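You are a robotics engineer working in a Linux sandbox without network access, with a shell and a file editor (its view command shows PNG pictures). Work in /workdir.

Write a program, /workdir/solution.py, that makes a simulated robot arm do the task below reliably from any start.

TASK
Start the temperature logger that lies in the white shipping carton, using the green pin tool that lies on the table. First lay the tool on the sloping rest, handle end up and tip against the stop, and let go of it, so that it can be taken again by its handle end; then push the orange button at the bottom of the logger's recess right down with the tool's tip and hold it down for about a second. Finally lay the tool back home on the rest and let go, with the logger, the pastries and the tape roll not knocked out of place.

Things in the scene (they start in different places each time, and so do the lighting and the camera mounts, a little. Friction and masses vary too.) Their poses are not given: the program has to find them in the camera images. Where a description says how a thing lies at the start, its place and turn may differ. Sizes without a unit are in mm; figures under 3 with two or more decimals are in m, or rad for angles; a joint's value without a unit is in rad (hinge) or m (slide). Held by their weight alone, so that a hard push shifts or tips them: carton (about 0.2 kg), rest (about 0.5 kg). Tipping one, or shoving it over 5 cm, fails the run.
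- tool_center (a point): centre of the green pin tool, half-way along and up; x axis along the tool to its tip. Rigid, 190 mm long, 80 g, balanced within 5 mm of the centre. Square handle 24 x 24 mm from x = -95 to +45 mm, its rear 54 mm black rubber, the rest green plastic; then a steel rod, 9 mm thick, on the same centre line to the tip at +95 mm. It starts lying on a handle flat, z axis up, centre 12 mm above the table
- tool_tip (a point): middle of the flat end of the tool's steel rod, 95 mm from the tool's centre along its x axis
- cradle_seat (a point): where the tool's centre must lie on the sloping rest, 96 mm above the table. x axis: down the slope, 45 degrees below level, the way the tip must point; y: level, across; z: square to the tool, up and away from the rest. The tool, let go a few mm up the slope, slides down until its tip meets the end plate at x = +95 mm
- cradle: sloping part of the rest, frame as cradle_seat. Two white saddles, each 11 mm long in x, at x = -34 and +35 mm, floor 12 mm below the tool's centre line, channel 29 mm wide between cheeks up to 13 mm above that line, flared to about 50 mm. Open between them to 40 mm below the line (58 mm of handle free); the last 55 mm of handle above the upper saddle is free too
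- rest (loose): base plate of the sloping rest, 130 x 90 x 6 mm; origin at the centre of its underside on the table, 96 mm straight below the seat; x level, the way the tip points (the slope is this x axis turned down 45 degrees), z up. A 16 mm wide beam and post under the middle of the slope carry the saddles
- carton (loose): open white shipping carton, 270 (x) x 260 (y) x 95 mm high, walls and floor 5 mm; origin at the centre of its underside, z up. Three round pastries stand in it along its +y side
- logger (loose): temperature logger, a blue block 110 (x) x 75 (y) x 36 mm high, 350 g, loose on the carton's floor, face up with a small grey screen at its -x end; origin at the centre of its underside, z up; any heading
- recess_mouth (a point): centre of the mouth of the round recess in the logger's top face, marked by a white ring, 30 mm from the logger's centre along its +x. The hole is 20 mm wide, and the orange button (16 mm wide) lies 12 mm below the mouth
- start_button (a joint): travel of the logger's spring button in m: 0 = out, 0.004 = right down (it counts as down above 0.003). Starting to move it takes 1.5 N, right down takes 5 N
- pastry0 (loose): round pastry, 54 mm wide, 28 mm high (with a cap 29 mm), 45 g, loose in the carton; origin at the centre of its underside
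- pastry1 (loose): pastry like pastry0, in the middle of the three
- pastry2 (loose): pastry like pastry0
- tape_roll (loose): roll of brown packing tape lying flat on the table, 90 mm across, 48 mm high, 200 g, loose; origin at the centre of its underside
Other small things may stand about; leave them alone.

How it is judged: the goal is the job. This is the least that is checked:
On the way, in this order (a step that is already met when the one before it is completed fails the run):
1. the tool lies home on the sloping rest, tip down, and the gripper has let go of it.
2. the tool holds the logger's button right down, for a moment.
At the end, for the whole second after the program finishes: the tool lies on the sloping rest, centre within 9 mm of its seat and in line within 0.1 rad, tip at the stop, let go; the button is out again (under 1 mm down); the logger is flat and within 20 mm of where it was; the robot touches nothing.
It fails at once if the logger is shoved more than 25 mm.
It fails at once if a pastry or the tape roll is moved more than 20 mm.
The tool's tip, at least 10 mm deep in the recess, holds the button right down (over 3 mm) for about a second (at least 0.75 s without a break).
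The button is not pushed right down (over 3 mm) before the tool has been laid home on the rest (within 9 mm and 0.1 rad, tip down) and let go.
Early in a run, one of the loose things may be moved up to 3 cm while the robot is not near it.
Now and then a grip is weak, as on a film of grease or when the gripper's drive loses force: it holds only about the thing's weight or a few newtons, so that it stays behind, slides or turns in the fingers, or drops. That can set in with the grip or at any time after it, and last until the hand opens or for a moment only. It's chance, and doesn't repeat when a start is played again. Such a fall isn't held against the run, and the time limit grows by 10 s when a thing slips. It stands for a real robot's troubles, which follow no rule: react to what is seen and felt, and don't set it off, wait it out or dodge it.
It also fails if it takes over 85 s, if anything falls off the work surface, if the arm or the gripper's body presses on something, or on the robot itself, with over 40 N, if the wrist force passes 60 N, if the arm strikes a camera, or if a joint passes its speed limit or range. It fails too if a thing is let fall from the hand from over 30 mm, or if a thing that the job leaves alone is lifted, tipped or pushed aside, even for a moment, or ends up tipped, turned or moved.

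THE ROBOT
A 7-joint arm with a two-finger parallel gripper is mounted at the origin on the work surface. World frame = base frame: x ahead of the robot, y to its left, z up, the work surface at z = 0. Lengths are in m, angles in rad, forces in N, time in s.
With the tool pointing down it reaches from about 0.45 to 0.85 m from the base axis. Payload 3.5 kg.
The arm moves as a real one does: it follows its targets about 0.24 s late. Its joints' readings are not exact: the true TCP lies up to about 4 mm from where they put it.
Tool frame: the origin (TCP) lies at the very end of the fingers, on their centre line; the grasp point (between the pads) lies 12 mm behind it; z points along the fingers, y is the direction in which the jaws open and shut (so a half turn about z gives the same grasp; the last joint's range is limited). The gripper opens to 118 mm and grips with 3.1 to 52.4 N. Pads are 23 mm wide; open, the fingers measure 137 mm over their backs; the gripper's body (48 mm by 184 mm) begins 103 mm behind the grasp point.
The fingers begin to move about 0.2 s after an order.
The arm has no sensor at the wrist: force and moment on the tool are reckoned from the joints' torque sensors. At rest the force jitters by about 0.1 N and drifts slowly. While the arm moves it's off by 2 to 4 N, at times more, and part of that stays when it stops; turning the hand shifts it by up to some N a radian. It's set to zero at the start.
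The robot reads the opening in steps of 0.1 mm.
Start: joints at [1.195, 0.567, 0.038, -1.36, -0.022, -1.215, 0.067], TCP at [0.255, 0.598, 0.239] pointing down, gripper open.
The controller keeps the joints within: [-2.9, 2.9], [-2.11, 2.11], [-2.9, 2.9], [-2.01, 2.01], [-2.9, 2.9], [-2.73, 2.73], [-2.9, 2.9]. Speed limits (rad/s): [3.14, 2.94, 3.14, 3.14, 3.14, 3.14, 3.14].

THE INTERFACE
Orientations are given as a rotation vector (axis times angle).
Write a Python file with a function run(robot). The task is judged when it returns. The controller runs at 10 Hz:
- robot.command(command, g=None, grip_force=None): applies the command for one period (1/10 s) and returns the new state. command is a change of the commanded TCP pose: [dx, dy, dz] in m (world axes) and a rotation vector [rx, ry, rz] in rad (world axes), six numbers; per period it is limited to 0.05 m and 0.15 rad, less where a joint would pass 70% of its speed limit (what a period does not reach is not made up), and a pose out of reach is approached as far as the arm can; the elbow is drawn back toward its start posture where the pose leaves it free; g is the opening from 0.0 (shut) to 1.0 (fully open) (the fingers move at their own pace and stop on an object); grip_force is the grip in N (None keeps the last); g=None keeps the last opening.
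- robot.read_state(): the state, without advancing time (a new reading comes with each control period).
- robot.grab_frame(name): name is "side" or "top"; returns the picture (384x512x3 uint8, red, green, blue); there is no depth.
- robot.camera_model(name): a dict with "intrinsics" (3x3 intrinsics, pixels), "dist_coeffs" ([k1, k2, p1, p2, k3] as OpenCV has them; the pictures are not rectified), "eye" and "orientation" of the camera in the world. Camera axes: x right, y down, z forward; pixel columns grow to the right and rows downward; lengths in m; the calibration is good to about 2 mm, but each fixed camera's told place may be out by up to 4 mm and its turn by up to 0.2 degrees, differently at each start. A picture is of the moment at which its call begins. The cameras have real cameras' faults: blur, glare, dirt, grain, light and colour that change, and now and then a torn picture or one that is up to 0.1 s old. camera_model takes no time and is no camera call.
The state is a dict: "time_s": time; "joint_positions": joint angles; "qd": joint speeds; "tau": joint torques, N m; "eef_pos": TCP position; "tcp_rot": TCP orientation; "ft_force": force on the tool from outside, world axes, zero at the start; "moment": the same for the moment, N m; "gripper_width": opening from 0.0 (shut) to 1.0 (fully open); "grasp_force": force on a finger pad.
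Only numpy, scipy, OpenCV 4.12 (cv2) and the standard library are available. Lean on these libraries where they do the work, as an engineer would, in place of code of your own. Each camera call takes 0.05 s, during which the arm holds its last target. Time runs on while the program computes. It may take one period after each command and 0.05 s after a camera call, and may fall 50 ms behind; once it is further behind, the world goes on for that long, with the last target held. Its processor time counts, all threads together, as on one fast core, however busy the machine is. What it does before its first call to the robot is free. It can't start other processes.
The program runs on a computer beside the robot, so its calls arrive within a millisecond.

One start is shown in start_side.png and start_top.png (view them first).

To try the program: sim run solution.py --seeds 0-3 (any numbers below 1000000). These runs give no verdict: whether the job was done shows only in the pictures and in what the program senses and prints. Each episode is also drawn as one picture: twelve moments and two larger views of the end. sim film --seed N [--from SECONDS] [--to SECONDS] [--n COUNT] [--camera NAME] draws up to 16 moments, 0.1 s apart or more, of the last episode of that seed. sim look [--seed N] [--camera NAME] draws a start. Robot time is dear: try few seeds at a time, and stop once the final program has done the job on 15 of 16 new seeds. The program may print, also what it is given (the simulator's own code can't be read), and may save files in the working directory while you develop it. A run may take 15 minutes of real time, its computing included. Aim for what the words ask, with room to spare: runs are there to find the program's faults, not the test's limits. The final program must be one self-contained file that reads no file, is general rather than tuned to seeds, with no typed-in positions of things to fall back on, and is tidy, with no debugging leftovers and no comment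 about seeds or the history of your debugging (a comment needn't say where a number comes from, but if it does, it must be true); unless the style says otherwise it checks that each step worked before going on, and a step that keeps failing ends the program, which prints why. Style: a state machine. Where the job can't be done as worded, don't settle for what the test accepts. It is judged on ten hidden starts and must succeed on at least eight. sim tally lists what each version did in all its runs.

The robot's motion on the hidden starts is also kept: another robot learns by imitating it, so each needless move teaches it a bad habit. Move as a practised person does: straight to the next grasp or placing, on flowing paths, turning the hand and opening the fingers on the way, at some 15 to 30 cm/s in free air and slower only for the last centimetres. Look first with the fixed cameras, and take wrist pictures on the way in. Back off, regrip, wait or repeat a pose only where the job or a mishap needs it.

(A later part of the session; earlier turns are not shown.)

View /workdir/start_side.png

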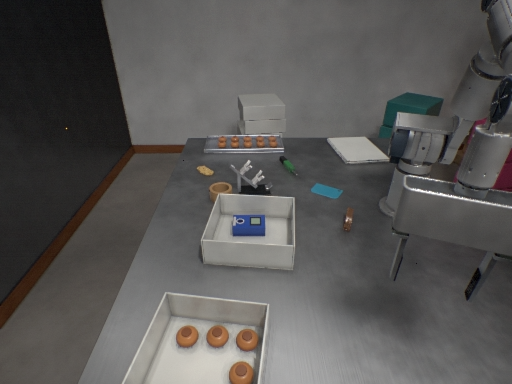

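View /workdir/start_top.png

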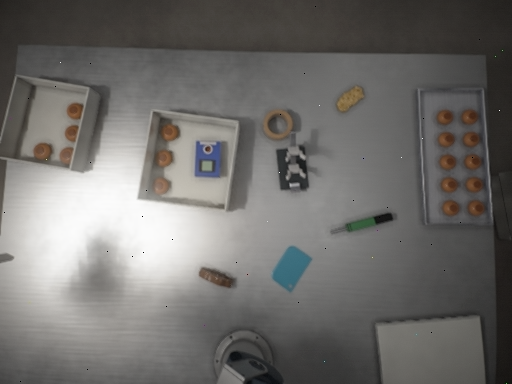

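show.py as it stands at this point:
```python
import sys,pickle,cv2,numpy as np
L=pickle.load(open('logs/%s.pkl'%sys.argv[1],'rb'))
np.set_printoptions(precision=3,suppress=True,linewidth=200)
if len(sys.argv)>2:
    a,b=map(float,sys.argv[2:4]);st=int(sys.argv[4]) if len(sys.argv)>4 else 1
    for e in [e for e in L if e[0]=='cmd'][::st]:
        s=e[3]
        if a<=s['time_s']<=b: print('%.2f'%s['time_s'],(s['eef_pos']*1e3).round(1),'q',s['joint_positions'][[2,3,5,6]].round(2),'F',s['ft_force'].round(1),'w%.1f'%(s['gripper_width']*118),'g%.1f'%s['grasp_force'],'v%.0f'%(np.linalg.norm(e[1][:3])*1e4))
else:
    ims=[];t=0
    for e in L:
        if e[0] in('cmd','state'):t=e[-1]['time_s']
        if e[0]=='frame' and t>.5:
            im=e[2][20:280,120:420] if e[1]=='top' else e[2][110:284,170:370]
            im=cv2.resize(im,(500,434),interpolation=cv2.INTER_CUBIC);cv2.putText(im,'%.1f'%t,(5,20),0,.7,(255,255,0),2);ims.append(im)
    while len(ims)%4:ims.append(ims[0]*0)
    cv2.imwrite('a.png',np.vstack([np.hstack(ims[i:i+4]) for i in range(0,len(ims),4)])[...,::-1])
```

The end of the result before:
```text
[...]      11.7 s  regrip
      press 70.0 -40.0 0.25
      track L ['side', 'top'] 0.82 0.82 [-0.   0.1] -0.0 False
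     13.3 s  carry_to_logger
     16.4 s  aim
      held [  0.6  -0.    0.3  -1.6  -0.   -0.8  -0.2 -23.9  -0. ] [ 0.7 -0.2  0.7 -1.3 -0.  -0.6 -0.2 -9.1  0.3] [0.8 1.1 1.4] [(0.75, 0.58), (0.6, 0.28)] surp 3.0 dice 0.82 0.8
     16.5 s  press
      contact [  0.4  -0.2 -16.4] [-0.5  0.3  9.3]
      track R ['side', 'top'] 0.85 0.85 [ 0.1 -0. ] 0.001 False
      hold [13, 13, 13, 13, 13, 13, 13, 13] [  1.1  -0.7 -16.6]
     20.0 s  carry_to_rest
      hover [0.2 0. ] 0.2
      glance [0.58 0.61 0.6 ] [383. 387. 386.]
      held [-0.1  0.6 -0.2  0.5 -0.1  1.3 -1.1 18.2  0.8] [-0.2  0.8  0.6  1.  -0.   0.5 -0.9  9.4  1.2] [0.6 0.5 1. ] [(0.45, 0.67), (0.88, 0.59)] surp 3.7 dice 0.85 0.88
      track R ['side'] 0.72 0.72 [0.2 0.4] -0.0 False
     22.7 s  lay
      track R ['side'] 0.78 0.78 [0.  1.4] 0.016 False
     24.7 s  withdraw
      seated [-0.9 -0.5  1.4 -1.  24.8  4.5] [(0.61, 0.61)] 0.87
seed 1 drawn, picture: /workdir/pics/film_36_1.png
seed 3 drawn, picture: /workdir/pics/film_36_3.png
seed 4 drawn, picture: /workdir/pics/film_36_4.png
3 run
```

```bash
cd /workdir && export OPENBLAS_NUM_THREADS=1 && python show.py 44492 9.0 12.0; python show.py 44492 33.8 35.6;  python show.py 44492 27.2 30.6; python replay.py 44492 a.png >/dev/null
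```

View /workdir/a.png

```text
9.04 [550.9 -89.  171. ] q [-0.08 -1.92 -0.61 -0.06] F [ 0.5 -2.4 -1.8] w23.9 g37.7 v7
9.14 [550.7 -88.6 170. ] q [-0.08 -1.92 -0.61 -0.06] F [ 0.2 -2.7 -0.9] w23.9 g37.7 v2
9.47 [550.3 -88.3 168.4] q [-0.09 -1.92 -0.61 -0.06] F [-1.1 -2.7 -1.2] w23.9 g37.7 v50
9.57 [549.9 -88.3 166.3] q [-0.09 -1.92 -0.61 -0.06] F [ 1.1 -2.8 -0.8] w23.9 g37.7 v126
9.67 [547.3 -87.9 159.4] q [-0.09 -1.91 -0.62 -0.06] F [-0.1 -2.8 -0.9] w23.9 g37.7 v159
9.77 [547.5 -88.8 149.7] q [-0.09 -1.89 -0.64 -0.06] F [ 0.2 -2.3 -0.8] w23.9 g37.7 v106
9.87 [547.6 -88.6 137.4] q [-0.08 -1.87 -0.67 -0.06] F [ 0.1 -2.8 -1.7] w23.9 g37.7 v41
9.97 [547.3 -88.7 127.6] q [-0.07 -1.86 -0.69 -0.06] F [-0.7 -3.2 -1.1] w23.9 g37.7 v39
10.07 [547.4 -89.4 121.7] q [-0.07 -1.85 -0.69 -0.06] F [-0.4 -1.6 -3. ] w23.9 g37.7 v50
10.17 [547.3 -89.7 117.4] q [-0.07 -1.85 -0.69 -0.06] F [ 0.5 -2.9 -0.4] w23.9 g37.7 v50
10.27 [546.5 -89.7 112.9] q [-0.07 -1.85 -0.69 -0.06] F [-0.  -4.4 -2.2] w23.9 g37.7 v49
10.37 [549.2 -90.1 108.7] q [-0.07 -1.85 -0.68 -0.06] F [-2.1 -2.8 -2.4] w23.9 g37.7 v52
10.47 [552.  -90.6 104.4] q [-0.07 -1.85 -0.67 -0.06] F [-2.7 -2.7 -1. ] w23.9 g37.7 v51
10.57 [553.4 -90.9  99.5] q [-0.07 -1.85 -0.65 -0.06] F [-0.4 -2.1 -1.8] w23.9 g37.7 v35
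10.67 [553.2 -91.1  95.2] q [-0.06 -1.86 -0.64 -0.06] F [-5.4  1.6 42.1] w23.9 g37.7 v14
10.77 [553.7 -91.3  95. ] q [-0.06 -1.86 -0.64 -0.06] F [-8.2 -1.5 45.9] w23.9 g37.7 v103
10.87 [554.  -91.4  95. ] q [-0.06 -1.86 -0.64 -0.06] F [-8.1 -1.6 44.9] w23.9 g37.7 v0
11.02 [554.  -91.4  95.1] q [-0.06 -1.86 -0.64 -0.06] F [-5.7 -3.3 32.8] w23.9 g37.7 v0
11.12 [554.  -91.4  95.2] q [-0.06 -1.86 -0.64 -0.06] F [-5.1 -3.8 28.7] w23.9 g37.7 v0
11.22 [553.9 -91.2  94.9] q [-0.06 -1.86 -0.64 -0.06] F [ 0.1 -3.5 -0.7] w38.2 g0.0 v0
11.32 [553.9 -91.1  94.9] q [-0.06 -1.86 -0.64 -0.06] F [-0.4 -3.2 -2.4] w60.4 g0.0 v9
11.42 [552.9 -91.   94.9] q [-0.06 -1.86 -0.64 -0.06] F [-0.7 -3.1 -2.2] w78.5 g0.0 v7
33.81 [606.5 -89.6 218.1] q [ 0.11 -1.09 -1.72  0.19] F [ 0.1 -1.3 -3.8] w23.8 g38.0 v9
34.15 [606.8 -85.9 217.5] q [ 0.1  -1.08 -1.71  0.19] F [ 0.2 -2.7 -2.7] w23.8 g38.0 v55
34.25 [608.  -83.9 216.1] q [ 0.1  -1.08 -1.71  0.18] F [ 0.8 -1.5 -2.3] w23.8 g38.0 v138
34.35 [610.1 -84.8 211.3] q [ 0.11 -1.09 -1.7   0.16] F [ 1.4 -0.3 -0.8] w23.8 g38.0 v157
34.45 [609.2 -87.3 200.1] q [ 0.12 -1.1  -1.67  0.13] F [ 0.4 -2.4 -2.6] w23.8 g38.0 v87
34.55 [608.6 -90.1 188.5] q [ 0.13 -1.11 -1.65  0.1 ] F [ 0.2 -3.6 -1.8] w23.8 g38.0 v32
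34.65 [607.9 -92.  179.7] q [ 0.14 -1.12 -1.63  0.08] F [ 0.  -2.  -2.3] w23.8 g38.0 v44
34.75 [607.6 -92.3 173.5] q [ 0.14 -1.13 -1.62  0.07] F [-0.1 -1.8 -1. ] w23.8 g38.0 v50
34.85 [607.6 -91.8 168.3] q [ 0.14 -1.13 -1.61  0.07] F [-0.  -3.3 -3. ] w23.8 g38.0 v50
34.95 [607.6 -90.9 163.1] q [ 0.14 -1.14 -1.6   0.06] F [ 0.3 -3.4 -2.4] w23.8 g38.0 v51
35.05 [607.6 -90.2 157.8] q [ 0.14 -1.15 -1.59  0.06] F [-0.8 -2.  -2.4] w23.8 g38.0 v51
35.15 [606.9 -89.7 153. ] q [ 0.14 -1.15 -1.59  0.06] F [-1.6 -2.6  1.4] w23.8 g38.0 v50
35.25 [607.6 -89.5 147.6] q [ 0.14 -1.15 -1.57  0.06] F [-1.8 -2.6 -1.5] w23.8 g38.0 v38
35.35 [607.6 -91.2 142.7] q [ 0.14 -1.16 -1.56  0.06] F [ 0.8 -2.3 -0.8] w23.8 g38.0 v13
35.45 [607.2 -92.7 139.4] q [ 0.13 -1.16 -1.56  0.06] F [ 0.1 -2.  -0.8] w23.8 g38.0 v1
27.41 [564.9 165.5 221.4] q [-0.25 -1.6  -1.05  1.76] F [-2.1 -5.1 -2.1] w23.8 g38.0 v17
27.51 [565.1 165.  220.9] q [-0.24 -1.6  -1.05  1.76] F [-2.7 -4.3 -1.9] w23.8 g38.0 v37
27.61 [565.2 164.6 219.5] q [-0.24 -1.6  -1.04  1.76] F [-1.5 -4.5 -2.2] w23.8 g38.0 v50
27.71 [565.1 164.2 216.2] q [-0.24 -1.61 -1.04  1.77] F [-0.1 -5.1 -2.2] w23.8 g38.0 v53
27.81 [564.8 163.9 211.6] q [-0.24 -1.61 -1.03  1.77] F [-2.1 -4.8 -1.4] w23.8 g38.0 v51
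27.91 [564.4 163.9 206.7] q [-0.24 -1.62 -1.02  1.78] F [-1.6 -4.   0.8] w23.8 g38.0 v35
28.01 [564.  164.  202.2] q [-0.24 -1.63 -1.01  1.78] F [-1.  -4.1 -2. ] w23.8 g38.0 v15
28.11 [563.7 164.2 198.8] q [-0.24 -1.63 -1.    1.78] F [-1.8 -3.3 -1.5] w23.8 g38.0 v14
28.21 [563.5 164.6 196.6] q [-0.24 -1.63 -1.    1.79] F [-1.6 -4.2 -0.7] w23.8 g38.0 v18
28.31 [563.4 164.9 194.8] q [-0.23 -1.64 -0.99  1.79] F [-0.5 -4.2 -1.5] w23.8 g38.0 v19
28.41 [563.5 164.8 192.9] q [-0.23 -1.64 -0.99  1.79] F [-0.4 -3.1 -1.1] w23.8 g38.0 v20
28.51 [563.5 164.7 191. ] q [-0.23 -1.64 -0.98  1.79] F [-0.7 -2.9 -0.9] w23.8 g38.0 v20
28.61 [563.5 164.6 189. ] q [-0.23 -1.65 -0.98  1.8 ] F [ 0.1 -3.2 -1.6] w23.8 g38.0 v20
28.71 [563.5 164.7 187. ] q [-0.23 -1.65 -0.98  1.8 ] F [-1.1 -2.8 -0.9] w23.8 g38.0 v20
28.81 [563.5 164.7 185. ] q [-0.23 -1.65 -0.97  1.8 ] F [-1.3 -2.3 -0.9] w23.8 g38.0 v15
28.91 [563.4 164.7 183.2] q [-0.23 -1.65 -0.97  1.8 ] F [-0.3 -3.6 -2.1] w23.8 g38.0 v8
29.01 [563.4 164.8 181.7] q [-0.23 -1.65 -0.96  1.8 ] F [-0.4 -3.9 -0.8] w23.8 g38.0 v8
29.11 [563.5 164.7 180.8] q [-0.23 -1.66 -0.96  1.81] F [-1.3 -3.1  1. ] w23.8 g38.0 v9
29.21 [563.5 164.7 180. ] q [-0.23 -1.66 -0.96  1.81] F [-1.9 -2.9  0.9] w23.8 g38.0 v10
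29.31 [563.6 164.7 179.1] q [-0.22 -1.66 -0.96  1.81] F [-2.8 -2.9  2.3] w23.8 g38.0 v11
29.41 [563.6 164.7 178.1] q [-0.22 -1.66 -0.96  1.81] F [-1.5 -3.2  4.1] w23.8 g38.0 v11
29.51 [563.6 164.7 177. ] q [-0.22 -1.66 -0.95  1.81] F [-0.9 -3.1  4.1] w23.8 g38.0 v10
29.61 [563.9 164.4 176.6] q [-0.22 -1.66 -0.95  1.81] F [-1.5 -2.3 11.3] w23.8 g38.0 v10
29.71 [564.2 164.2 176.4] q [-0.22 -1.66 -0.95  1.81] F [-1.7 -2.2 16.2] w23.8 g38.0 v25
29.96 [564.4 164.2 176.3] q [-0.22 -1.66 -0.95  1.81] F [-2.7 -2.2 18.2] w23.8 g38.0 v4
30.06 [564.5 164.2 176.3] q [-0.22 -1.66 -0.95  1.81] F [-2.7 -2.2 18.9] w23.8 g38.0 v5
30.16 [564.5 164.2 176.3] q [-0.22 -1.66 -0.95  1.81] F [-3.2 -2.7 19.8] w23.8 g38.0 v6
30.26 [564.6 164.2 176.2] q [-0.22 -1.66 -0.95  1.81] F [-3.2 -2.7 20.3] w23.8 g38.0 v6
30.36 [564.7 164.2 176.2] q [-0.22 -1.66 -0.95  1.81] F [-3.1 -2.9 20.6] w23.8 g38.0 v7
30.46 [564.8 164.2 176.2] q [-0.22 -1.66 -0.95  1.81] F [-3.1 -3.1 21.1] w23.8 g38.0 v7
30.56 [564.6 164.1 176.1] q [-0.22 -1.66 -0.95  1.81] F [-2.9 -2.8 21. ] w23.8 g38.0 v7
Traceback (most recent call last):
  File "/workdir/replay.py", line 44, in <module>
    try: run(R())
         ~~~^^^^^
  File "/workdir/cur.py", line 1506, in run
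    Job(robot).run()
    ~~~~~~~~~~~~~~^^
  File "/workdir/cur.py", line 1146, in run
    state = state()
  File "/workdir/cur.py", line 1289, in pick
    scene.measure_grip(scene.shoot(), may_slip=False)
    ~~~~~~~~~~~~~~~~~~^^^^^^^^^^^^^^^^^^^^^^^^^^^^^^^
TypeError: wrap.<locals>.g() got an unexpected keyword argument 'may_slip'
```

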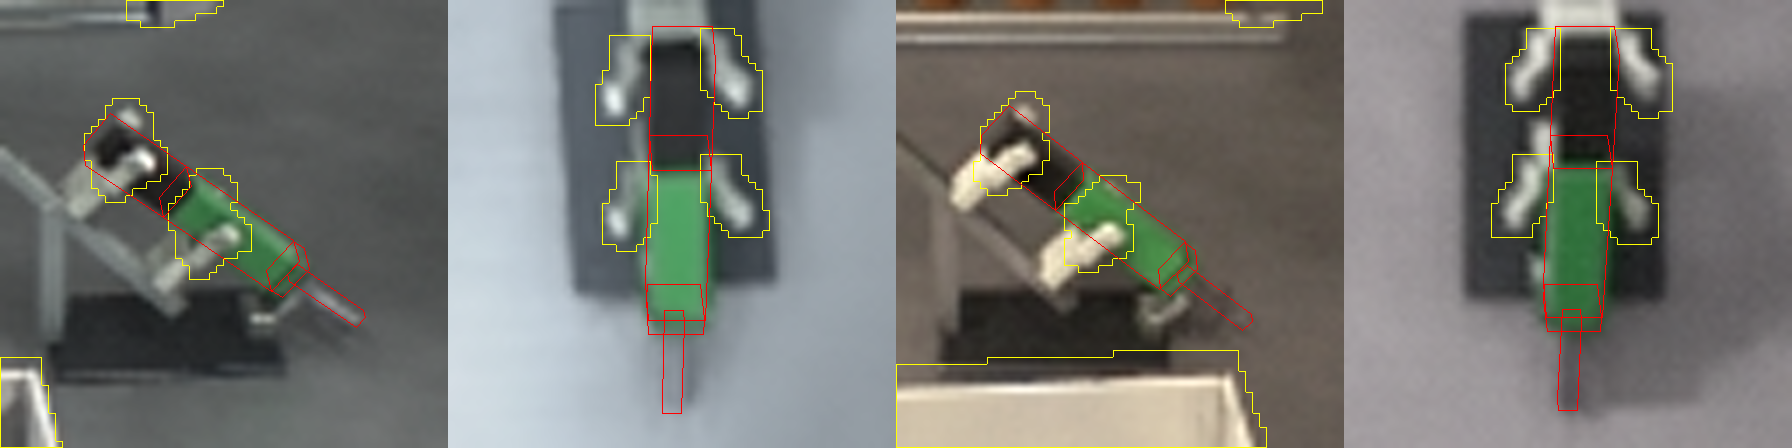

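```bash
cd /workdir && export OPENBLAS_NUM_THREADS=1 && sed -i 's/def g(s,p):/def g(s,p,**k):/; s/r=f(s,p);/r=f(s,p,**k);/' replay.py && cat > trk2.py <<'E'
import sys
src=open('replay.py').read().split('ims=[]')[0]
exec(src)
a,b=map(float,sys.argv[2:4])
f=Arm.send
import builtins;P=builtins.print
def g(s,t):
    tr=s.trim.copy();f(s,t)
    if a<=s.state['time_s']<=b:P('%.2f'%s.state['time_s'],'tgt',(s.target[:3,3]*1e3).round(1),'hand-exp',(difference(s.hand,s.expected)*1e3).round(1),'trim',(tr*1e3).round(1),'q',s.joints.round(3),s.push.round(1))
Arm.send=g
cur.print=lambda *a,**k:None
try: run(R())
except End: pass
E
python trk2.py 44492 8.4 11; python trk2.py 44492 33.2 35.6
```

```text
8.44 tgt [550.8 -88.7 180.2] hand-exp [ 1.7 -0.   7.3 -5.  -4.1  7.1] trim [0. 0. 0. 0. 0. 0.] q [-0.074  0.357 -0.062 -1.812  0.037 -0.785 -0.059] [-1.1 -2.7 -1.2]
8.54 tgt [550.5 -88.6 170.6] hand-exp [ 1.4  0.6  8.1 -4.1 -5.9  7.7] trim [0. 0. 0. 0. 0. 0.] q [-0.06   0.353 -0.067 -1.854  0.041 -0.721 -0.056] [ 0.5 -3.3 -2.4]
8.64 tgt [550.4 -88.6 168.5] hand-exp [ 1.6  0.5  9.2 -3.4 -9.   7. ] trim [0. 0. 0. 0. 0. 0.] q [-0.053  0.356 -0.07  -1.882  0.045 -0.674 -0.056] [ 0.5 -2.4 -2.1]
8.74 tgt [550.4 -88.6 168.5] hand-exp [ 1.5  0.2  7.2 -2.2 -8.2  4.4] trim [0. 0. 0. 0. 0. 0.] q [-0.049  0.364 -0.072 -1.899  0.049 -0.644 -0.056] [-1.4 -0.7 -1.2]
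8.84 tgt [550.4 -88.6 168.5] hand-exp [ 1.  -0.3  4.1 -1.2 -5.7  1.4] trim [0. 0. 0. 0. 0. 0.] q [-0.046  0.372 -0.076 -1.908  0.053 -0.625 -0.057] [ 0.2 -2.4 -1.6]
8.94 tgt [550.4 -88.6 168.5] hand-exp [ 0.5 -0.4  2.2 -0.9 -3.1  0.4] trim [0. 0. 0. 0. 0. 0.] q [-0.042  0.377 -0.08  -1.913  0.056 -0.616 -0.058] [ 0.6 -2.1 -1.6]
9.04 tgt [550.4 -88.6 168.5] hand-exp [ 0.4 -0.1  1.4 -0.7 -2.   0.5] trim [-0.2  0.1 -0.7  0.3  0.9 -0.1] q [-0.04   0.38  -0.082 -1.915  0.058 -0.612 -0.059] [ 0.5 -2.4 -1.8]
9.14 tgt [550.4 -88.6 168.5] hand-exp [ 0.3  0.2  0.9 -0.5 -1.1  0.5] trim [-0.1 -0.  -0.2  0.1  0.3 -0.1] q [-0.038  0.381 -0.083 -1.916  0.059 -0.61  -0.06 ] [ 0.2 -2.7 -0.9]
9.47 tgt [550.3 -88.8 163.6] hand-exp [-0.1  0.3 -0.3  0.1  0.9  0.1] trim [-0.  -0.1 -0.1  0.1  0.1 -0.1] q [-0.036  0.384 -0.086 -1.917  0.062 -0.608 -0.062] [-1.1 -2.7 -1.2]
9.57 tgt [549.8 -89.2 150.8] hand-exp [-0.5  0.4 -0.  -0.5 -2.3  0.1] trim [ 0.1 -0.1  0.2 -0.1 -0.4  0. ] q [-0.036  0.388 -0.086 -1.917  0.062 -0.608 -0.062] [ 1.1 -2.8 -0.8]
9.67 tgt [548.7 -89.6 135. ] hand-exp [-2.7  1.   0.2 -1.  -3.7  0.6] trim [0. 0. 0. 0. 0. 0.] q [-0.036  0.402 -0.086 -1.912  0.062 -0.619 -0.062] [-0.1 -2.8 -0.9]
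9.77 tgt [547.7 -89.8 124.4] hand-exp [-2.   0.4  1.8 -1.9 -6.8 -0.3] trim [0. 0. 0. 0. 0. 0.] q [-0.039  0.429 -0.085 -1.893  0.062 -0.643 -0.062] [ 0.2 -2.3 -0.8]
9.87 tgt [547.6 -89.9 120.3] hand-exp [-1.   0.9  0.5  0.3 -4.5 -1.8] trim [0. 0. 0. 0. 0. 0.] q [-0.045  0.461 -0.079 -1.873  0.062 -0.668 -0.06 ] [ 0.1 -2.8 -1.7]
9.97 tgt [548.  -90.  116.5] hand-exp [-0.8  1.  -1.7  1.2  1.5 -1.2] trim [0. 0. 0. 0. 0. 0.] q [-0.051  0.485 -0.073 -1.858  0.059 -0.685 -0.058] [-0.7 -3.2 -1.1]
10.07 tgt [548.6 -90.  111.5] hand-exp [-0.7  0.4 -1.6  1.   3.5 -1.2] trim [0. 0. 0. 0. 0. 0.] q [-0.054  0.499 -0.07  -1.851  0.057 -0.692 -0.057] [-0.4 -1.6 -3. ]
10.17 tgt [549.1 -90.1 106.5] hand-exp [-1.   0.2 -0.4  1.   4.2 -1.3] trim [0. 0. 0. 0. 0. 0.] q [-0.056  0.508 -0.069 -1.849  0.057 -0.692 -0.057] [ 0.5 -2.9 -0.4]
10.27 tgt [549.5 -90.1 101.6] hand-exp [-2.1  0.3  0.3  1.4  7.6 -1.3] trim [ 0.3 -0.1  0.1 -0.3 -1.3  0.4] q [-0.057  0.516 -0.068 -1.849  0.057 -0.691 -0.057] [-0.  -4.4 -2.2]
10.37 tgt [549.9 -90.2  96.6] hand-exp [ 0.1 -0.1  1.2  0.3  2.3 -1.3] trim [ 0.6 -0.1 -0.1 -0.3 -1.9  0.3] q [-0.058  0.524 -0.067 -1.849  0.057 -0.679 -0.057] [-2.1 -2.8 -2.4]
10.47 tgt [550.2 -90.2  91.8] hand-exp [ 2.5 -0.5  2.  -0.9 -2.9 -1.2] trim [-0.2  0.1 -0.3  0.1  0.1  0.2] q [-0.058  0.533 -0.066 -1.849  0.057 -0.666 -0.057] [-2.7 -2.7 -1. ]
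10.57 tgt [550.4 -90.2  88.9] hand-exp [ 3.5 -0.8  2.  -2.  -5.5  0.7] trim [-0.8  0.1 -0.5  0.3  1.2  0.2] q [-0.059  0.541 -0.065 -1.851  0.057 -0.653 -0.059] [-0.4 -2.1 -1.8]
10.67 tgt [550.5 -90.2  88.2] hand-exp [ 3.  -0.9  1.7 -2.8 -5.6  2.5] trim [-0.8  0.2 -0.4  0.5  1.5 -0.4] q [-0.059  0.547 -0.065 -1.855  0.056 -0.644 -0.061] [-5.4  1.6 42.1]
10.77 tgt [552.8 -90.8  98.2] hand-exp [ 3.4 -1.1  4.  -3.3 -7.   3. ] trim [0. 0. 0. 0. 0. 0.] q [-0.059  0.548 -0.065 -1.855  0.056 -0.642 -0.061] [-8.2 -1.5 45.9]
10.87 tgt [552.8 -90.8  98.2] hand-exp [ 2.5 -0.9  0.6 -2.2 -5.3  2. ] trim [0. 0. 0. 0. 0. 0.] q [-0.059  0.548 -0.065 -1.855  0.056 -0.641 -0.062] [-8.1 -1.6 44.9]
33.21 tgt [606.6 -86.6 217.7] hand-exp [-1.9 -0.9  0.1  1.2  8.4  2.7] trim [0. 0. 0. 0. 0. 0.] q [-0.065  0.786  0.126 -1.091 -0.213 -1.724  0.211] [ 0.4 -1.9 -3.7]
33.31 tgt [606.6 -86.6 217.7] hand-exp [-1.8  0.3 -0.6  2.3  8.2  3.7] trim [0. 0. 0. 0. 0. 0.] q [-0.066  0.793  0.126 -1.091 -0.214 -1.722  0.201] [ 0.4 -2.  -2.7]
33.41 tgt [606.6 -86.6 217.7] hand-exp [-0.6  1.3 -0.5  3.7  4.   4.4] trim [0. 0. 0. 0. 0. 0.] q [-0.066  0.796  0.126 -1.089 -0.214 -1.72   0.196] [-0.7 -4.6 -2.2]
33.51 tgt [606.6 -86.6 217.7] hand-exp [-0.   0.8 -0.3  3.1  1.6  3.6] trim [ 0.2 -0.4  0.2 -1.1 -1.2 -1.3] q [-0.066  0.798  0.124 -1.088 -0.214 -1.718  0.192] [-1.5 -2.7 -3.7]
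33.61 tgt [606.6 -86.6 217.7] hand-exp [-0.1 -1.5  0.  -0.3  0.6  0.1] trim [-0.  -0.1  0.  -0.6 -0.1 -0.7] q [-0.066  0.799  0.119 -1.087 -0.214 -1.717  0.191] [-0.7 -1.6 -3. ]
33.71 tgt [606.6 -86.6 217.7] hand-exp [-0.2 -3.4  0.3 -3.3 -0.3 -2.6] trim [ 0.   0.5 -0.   0.4  0.1  0.4] q [-0.065  0.8    0.114 -1.086 -0.214 -1.716  0.19 ] [-0.5 -0.9 -4.1]
33.81 tgt [606.6 -86.6 217.7] hand-exp [-0.1 -3.1  0.3 -3.9 -0.7 -3. ] trim [ 0.   0.9 -0.1  1.   0.2  0.9] q [-0.063  0.801  0.11  -1.086 -0.213 -1.716  0.189] [ 0.1 -1.3 -3.8]
34.15 tgt [606.7 -87.3 212.2] hand-exp [ 0.2  0.7 -0.2 -0.2 -1.  -0.3] trim [ 0.   0.6 -0.1  0.9  0.2  0.7] q [-0.057  0.802  0.105 -1.085 -0.206 -1.715  0.186] [ 0.2 -2.7 -2.7]
34.25 tgt [606.9 -89.1 198.4] hand-exp [ 1.3  3.   0.9 -2.4 -2.8  3.2] trim [-0.1 -0.6  0.1 -0.4  0.2 -0.2] q [-0.057  0.802  0.105 -1.085 -0.199 -1.71   0.18 ] [ 0.8 -1.5 -2.3]
34.35 tgt [607.  -91.1 182.9] hand-exp [  3.3   3.1   3.9 -11.1  -6.9   3.5] trim [0. 0. 0. 0. 0. 0.] q [-0.069  0.803  0.106 -1.086 -0.181 -1.695  0.162] [ 1.4 -0.3 -0.8]
34.45 tgt [607.1 -92.2 174.3] hand-exp [  2.3   2.1   4.1 -14.6  -3.4   2.1] trim [0. 0. 0. 0. 0. 0.] q [-0.097  0.806  0.117 -1.1   -0.154 -1.673  0.133] [ 0.4 -2.4 -2.6]
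34.55 tgt [607.1 -92.3 171.1] hand-exp [  1.6   0.5   2.5 -11.1  -1.5  -0.4] trim [0. 0. 0. 0. 0. 0.] q [-0.127  0.812  0.129 -1.112 -0.127 -1.65   0.104] [ 0.2 -3.6 -1.8]
34.65 tgt [607.1 -92.3 166.7] hand-exp [ 0.8 -0.6  0.6 -3.7 -0.9 -2.3] trim [0. 0. 0. 0. 0. 0.] q [-0.147  0.816  0.137 -1.122 -0.108 -1.634  0.083] [ 0.  -2.  -2.3]
34.75 tgt [607.1 -92.3 161.7] hand-exp [ 0.5 -0.5  0.2  0.5 -1.2 -2.2] trim [0. 0. 0. 0. 0. 0.] q [-0.157  0.82   0.141 -1.129 -0.098 -1.622  0.072] [-0.1 -1.8 -1. ]
34.85 tgt [607.1 -92.3 156.7] hand-exp [ 0.5  0.3  0.4  1.8 -1.5 -1.2] trim [0. 0. 0. 0. 0. 0.] q [-0.16   0.823  0.142 -1.135 -0.093 -1.612  0.066] [-0.  -3.3 -3. ]
34.95 tgt [607.1 -92.3 151.7] hand-exp [ 0.5  1.2  0.4  2.2 -1.4  0.1] trim [-0.1 -0.1 -0.1 -0.5  0.4  0.4] q [-0.161  0.828  0.142 -1.14  -0.09  -1.602  0.063] [ 0.3 -3.4 -2.4]
35.05 tgt [607.1 -92.3 146.7] hand-exp [ 0.5  2.1  0.2  2.8 -1.1  1.3] trim [-0.1 -0.3 -0.1 -0.5  0.3 -0.1] q [-0.161  0.832  0.142 -1.145 -0.089 -1.593  0.062] [-0.8 -2.  -2.4]
35.15 tgt [607.1 -92.3 141.8] hand-exp [-0.2  2.5  0.5  3.3  1.7  2.4] trim [-0.1 -0.5 -0.  -0.6  0.2 -0.4] q [-0.161  0.837  0.142 -1.15  -0.088 -1.586  0.06 ] [-1.6 -2.6  1.4]
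35.25 tgt [607.1 -92.3 138.1] hand-exp [ 0.5  2.7  0.1  3.7 -0.4  2.4] trim [ 0.1 -0.6 -0.1 -0.7 -0.6 -0.6] q [-0.161  0.841  0.141 -1.155 -0.087 -1.575  0.06 ] [-1.8 -2.6 -1.5]
35.35 tgt [607.1 -92.3 136.9] hand-exp [ 0.5  1.1 -0.4  1.4 -1.1  0.2] trim [-0.2 -0.5  0.  -0.8  0.3 -0.5] q [-0.161  0.846  0.137 -1.159 -0.087 -1.565  0.06 ] [ 0.8 -2.3 -0.8]
35.45 tgt [607.1 -92.3 136.8] hand-exp [ 0.  -0.4 -0.8 -0.5 -0.3 -1.7] trim [-0.1 -0.   0.1 -0.   0.3  0.2] q [-0.161  0.849  0.134 -1.161 -0.087 -1.559  0.059] [ 0.1 -2.  -0.8]
```

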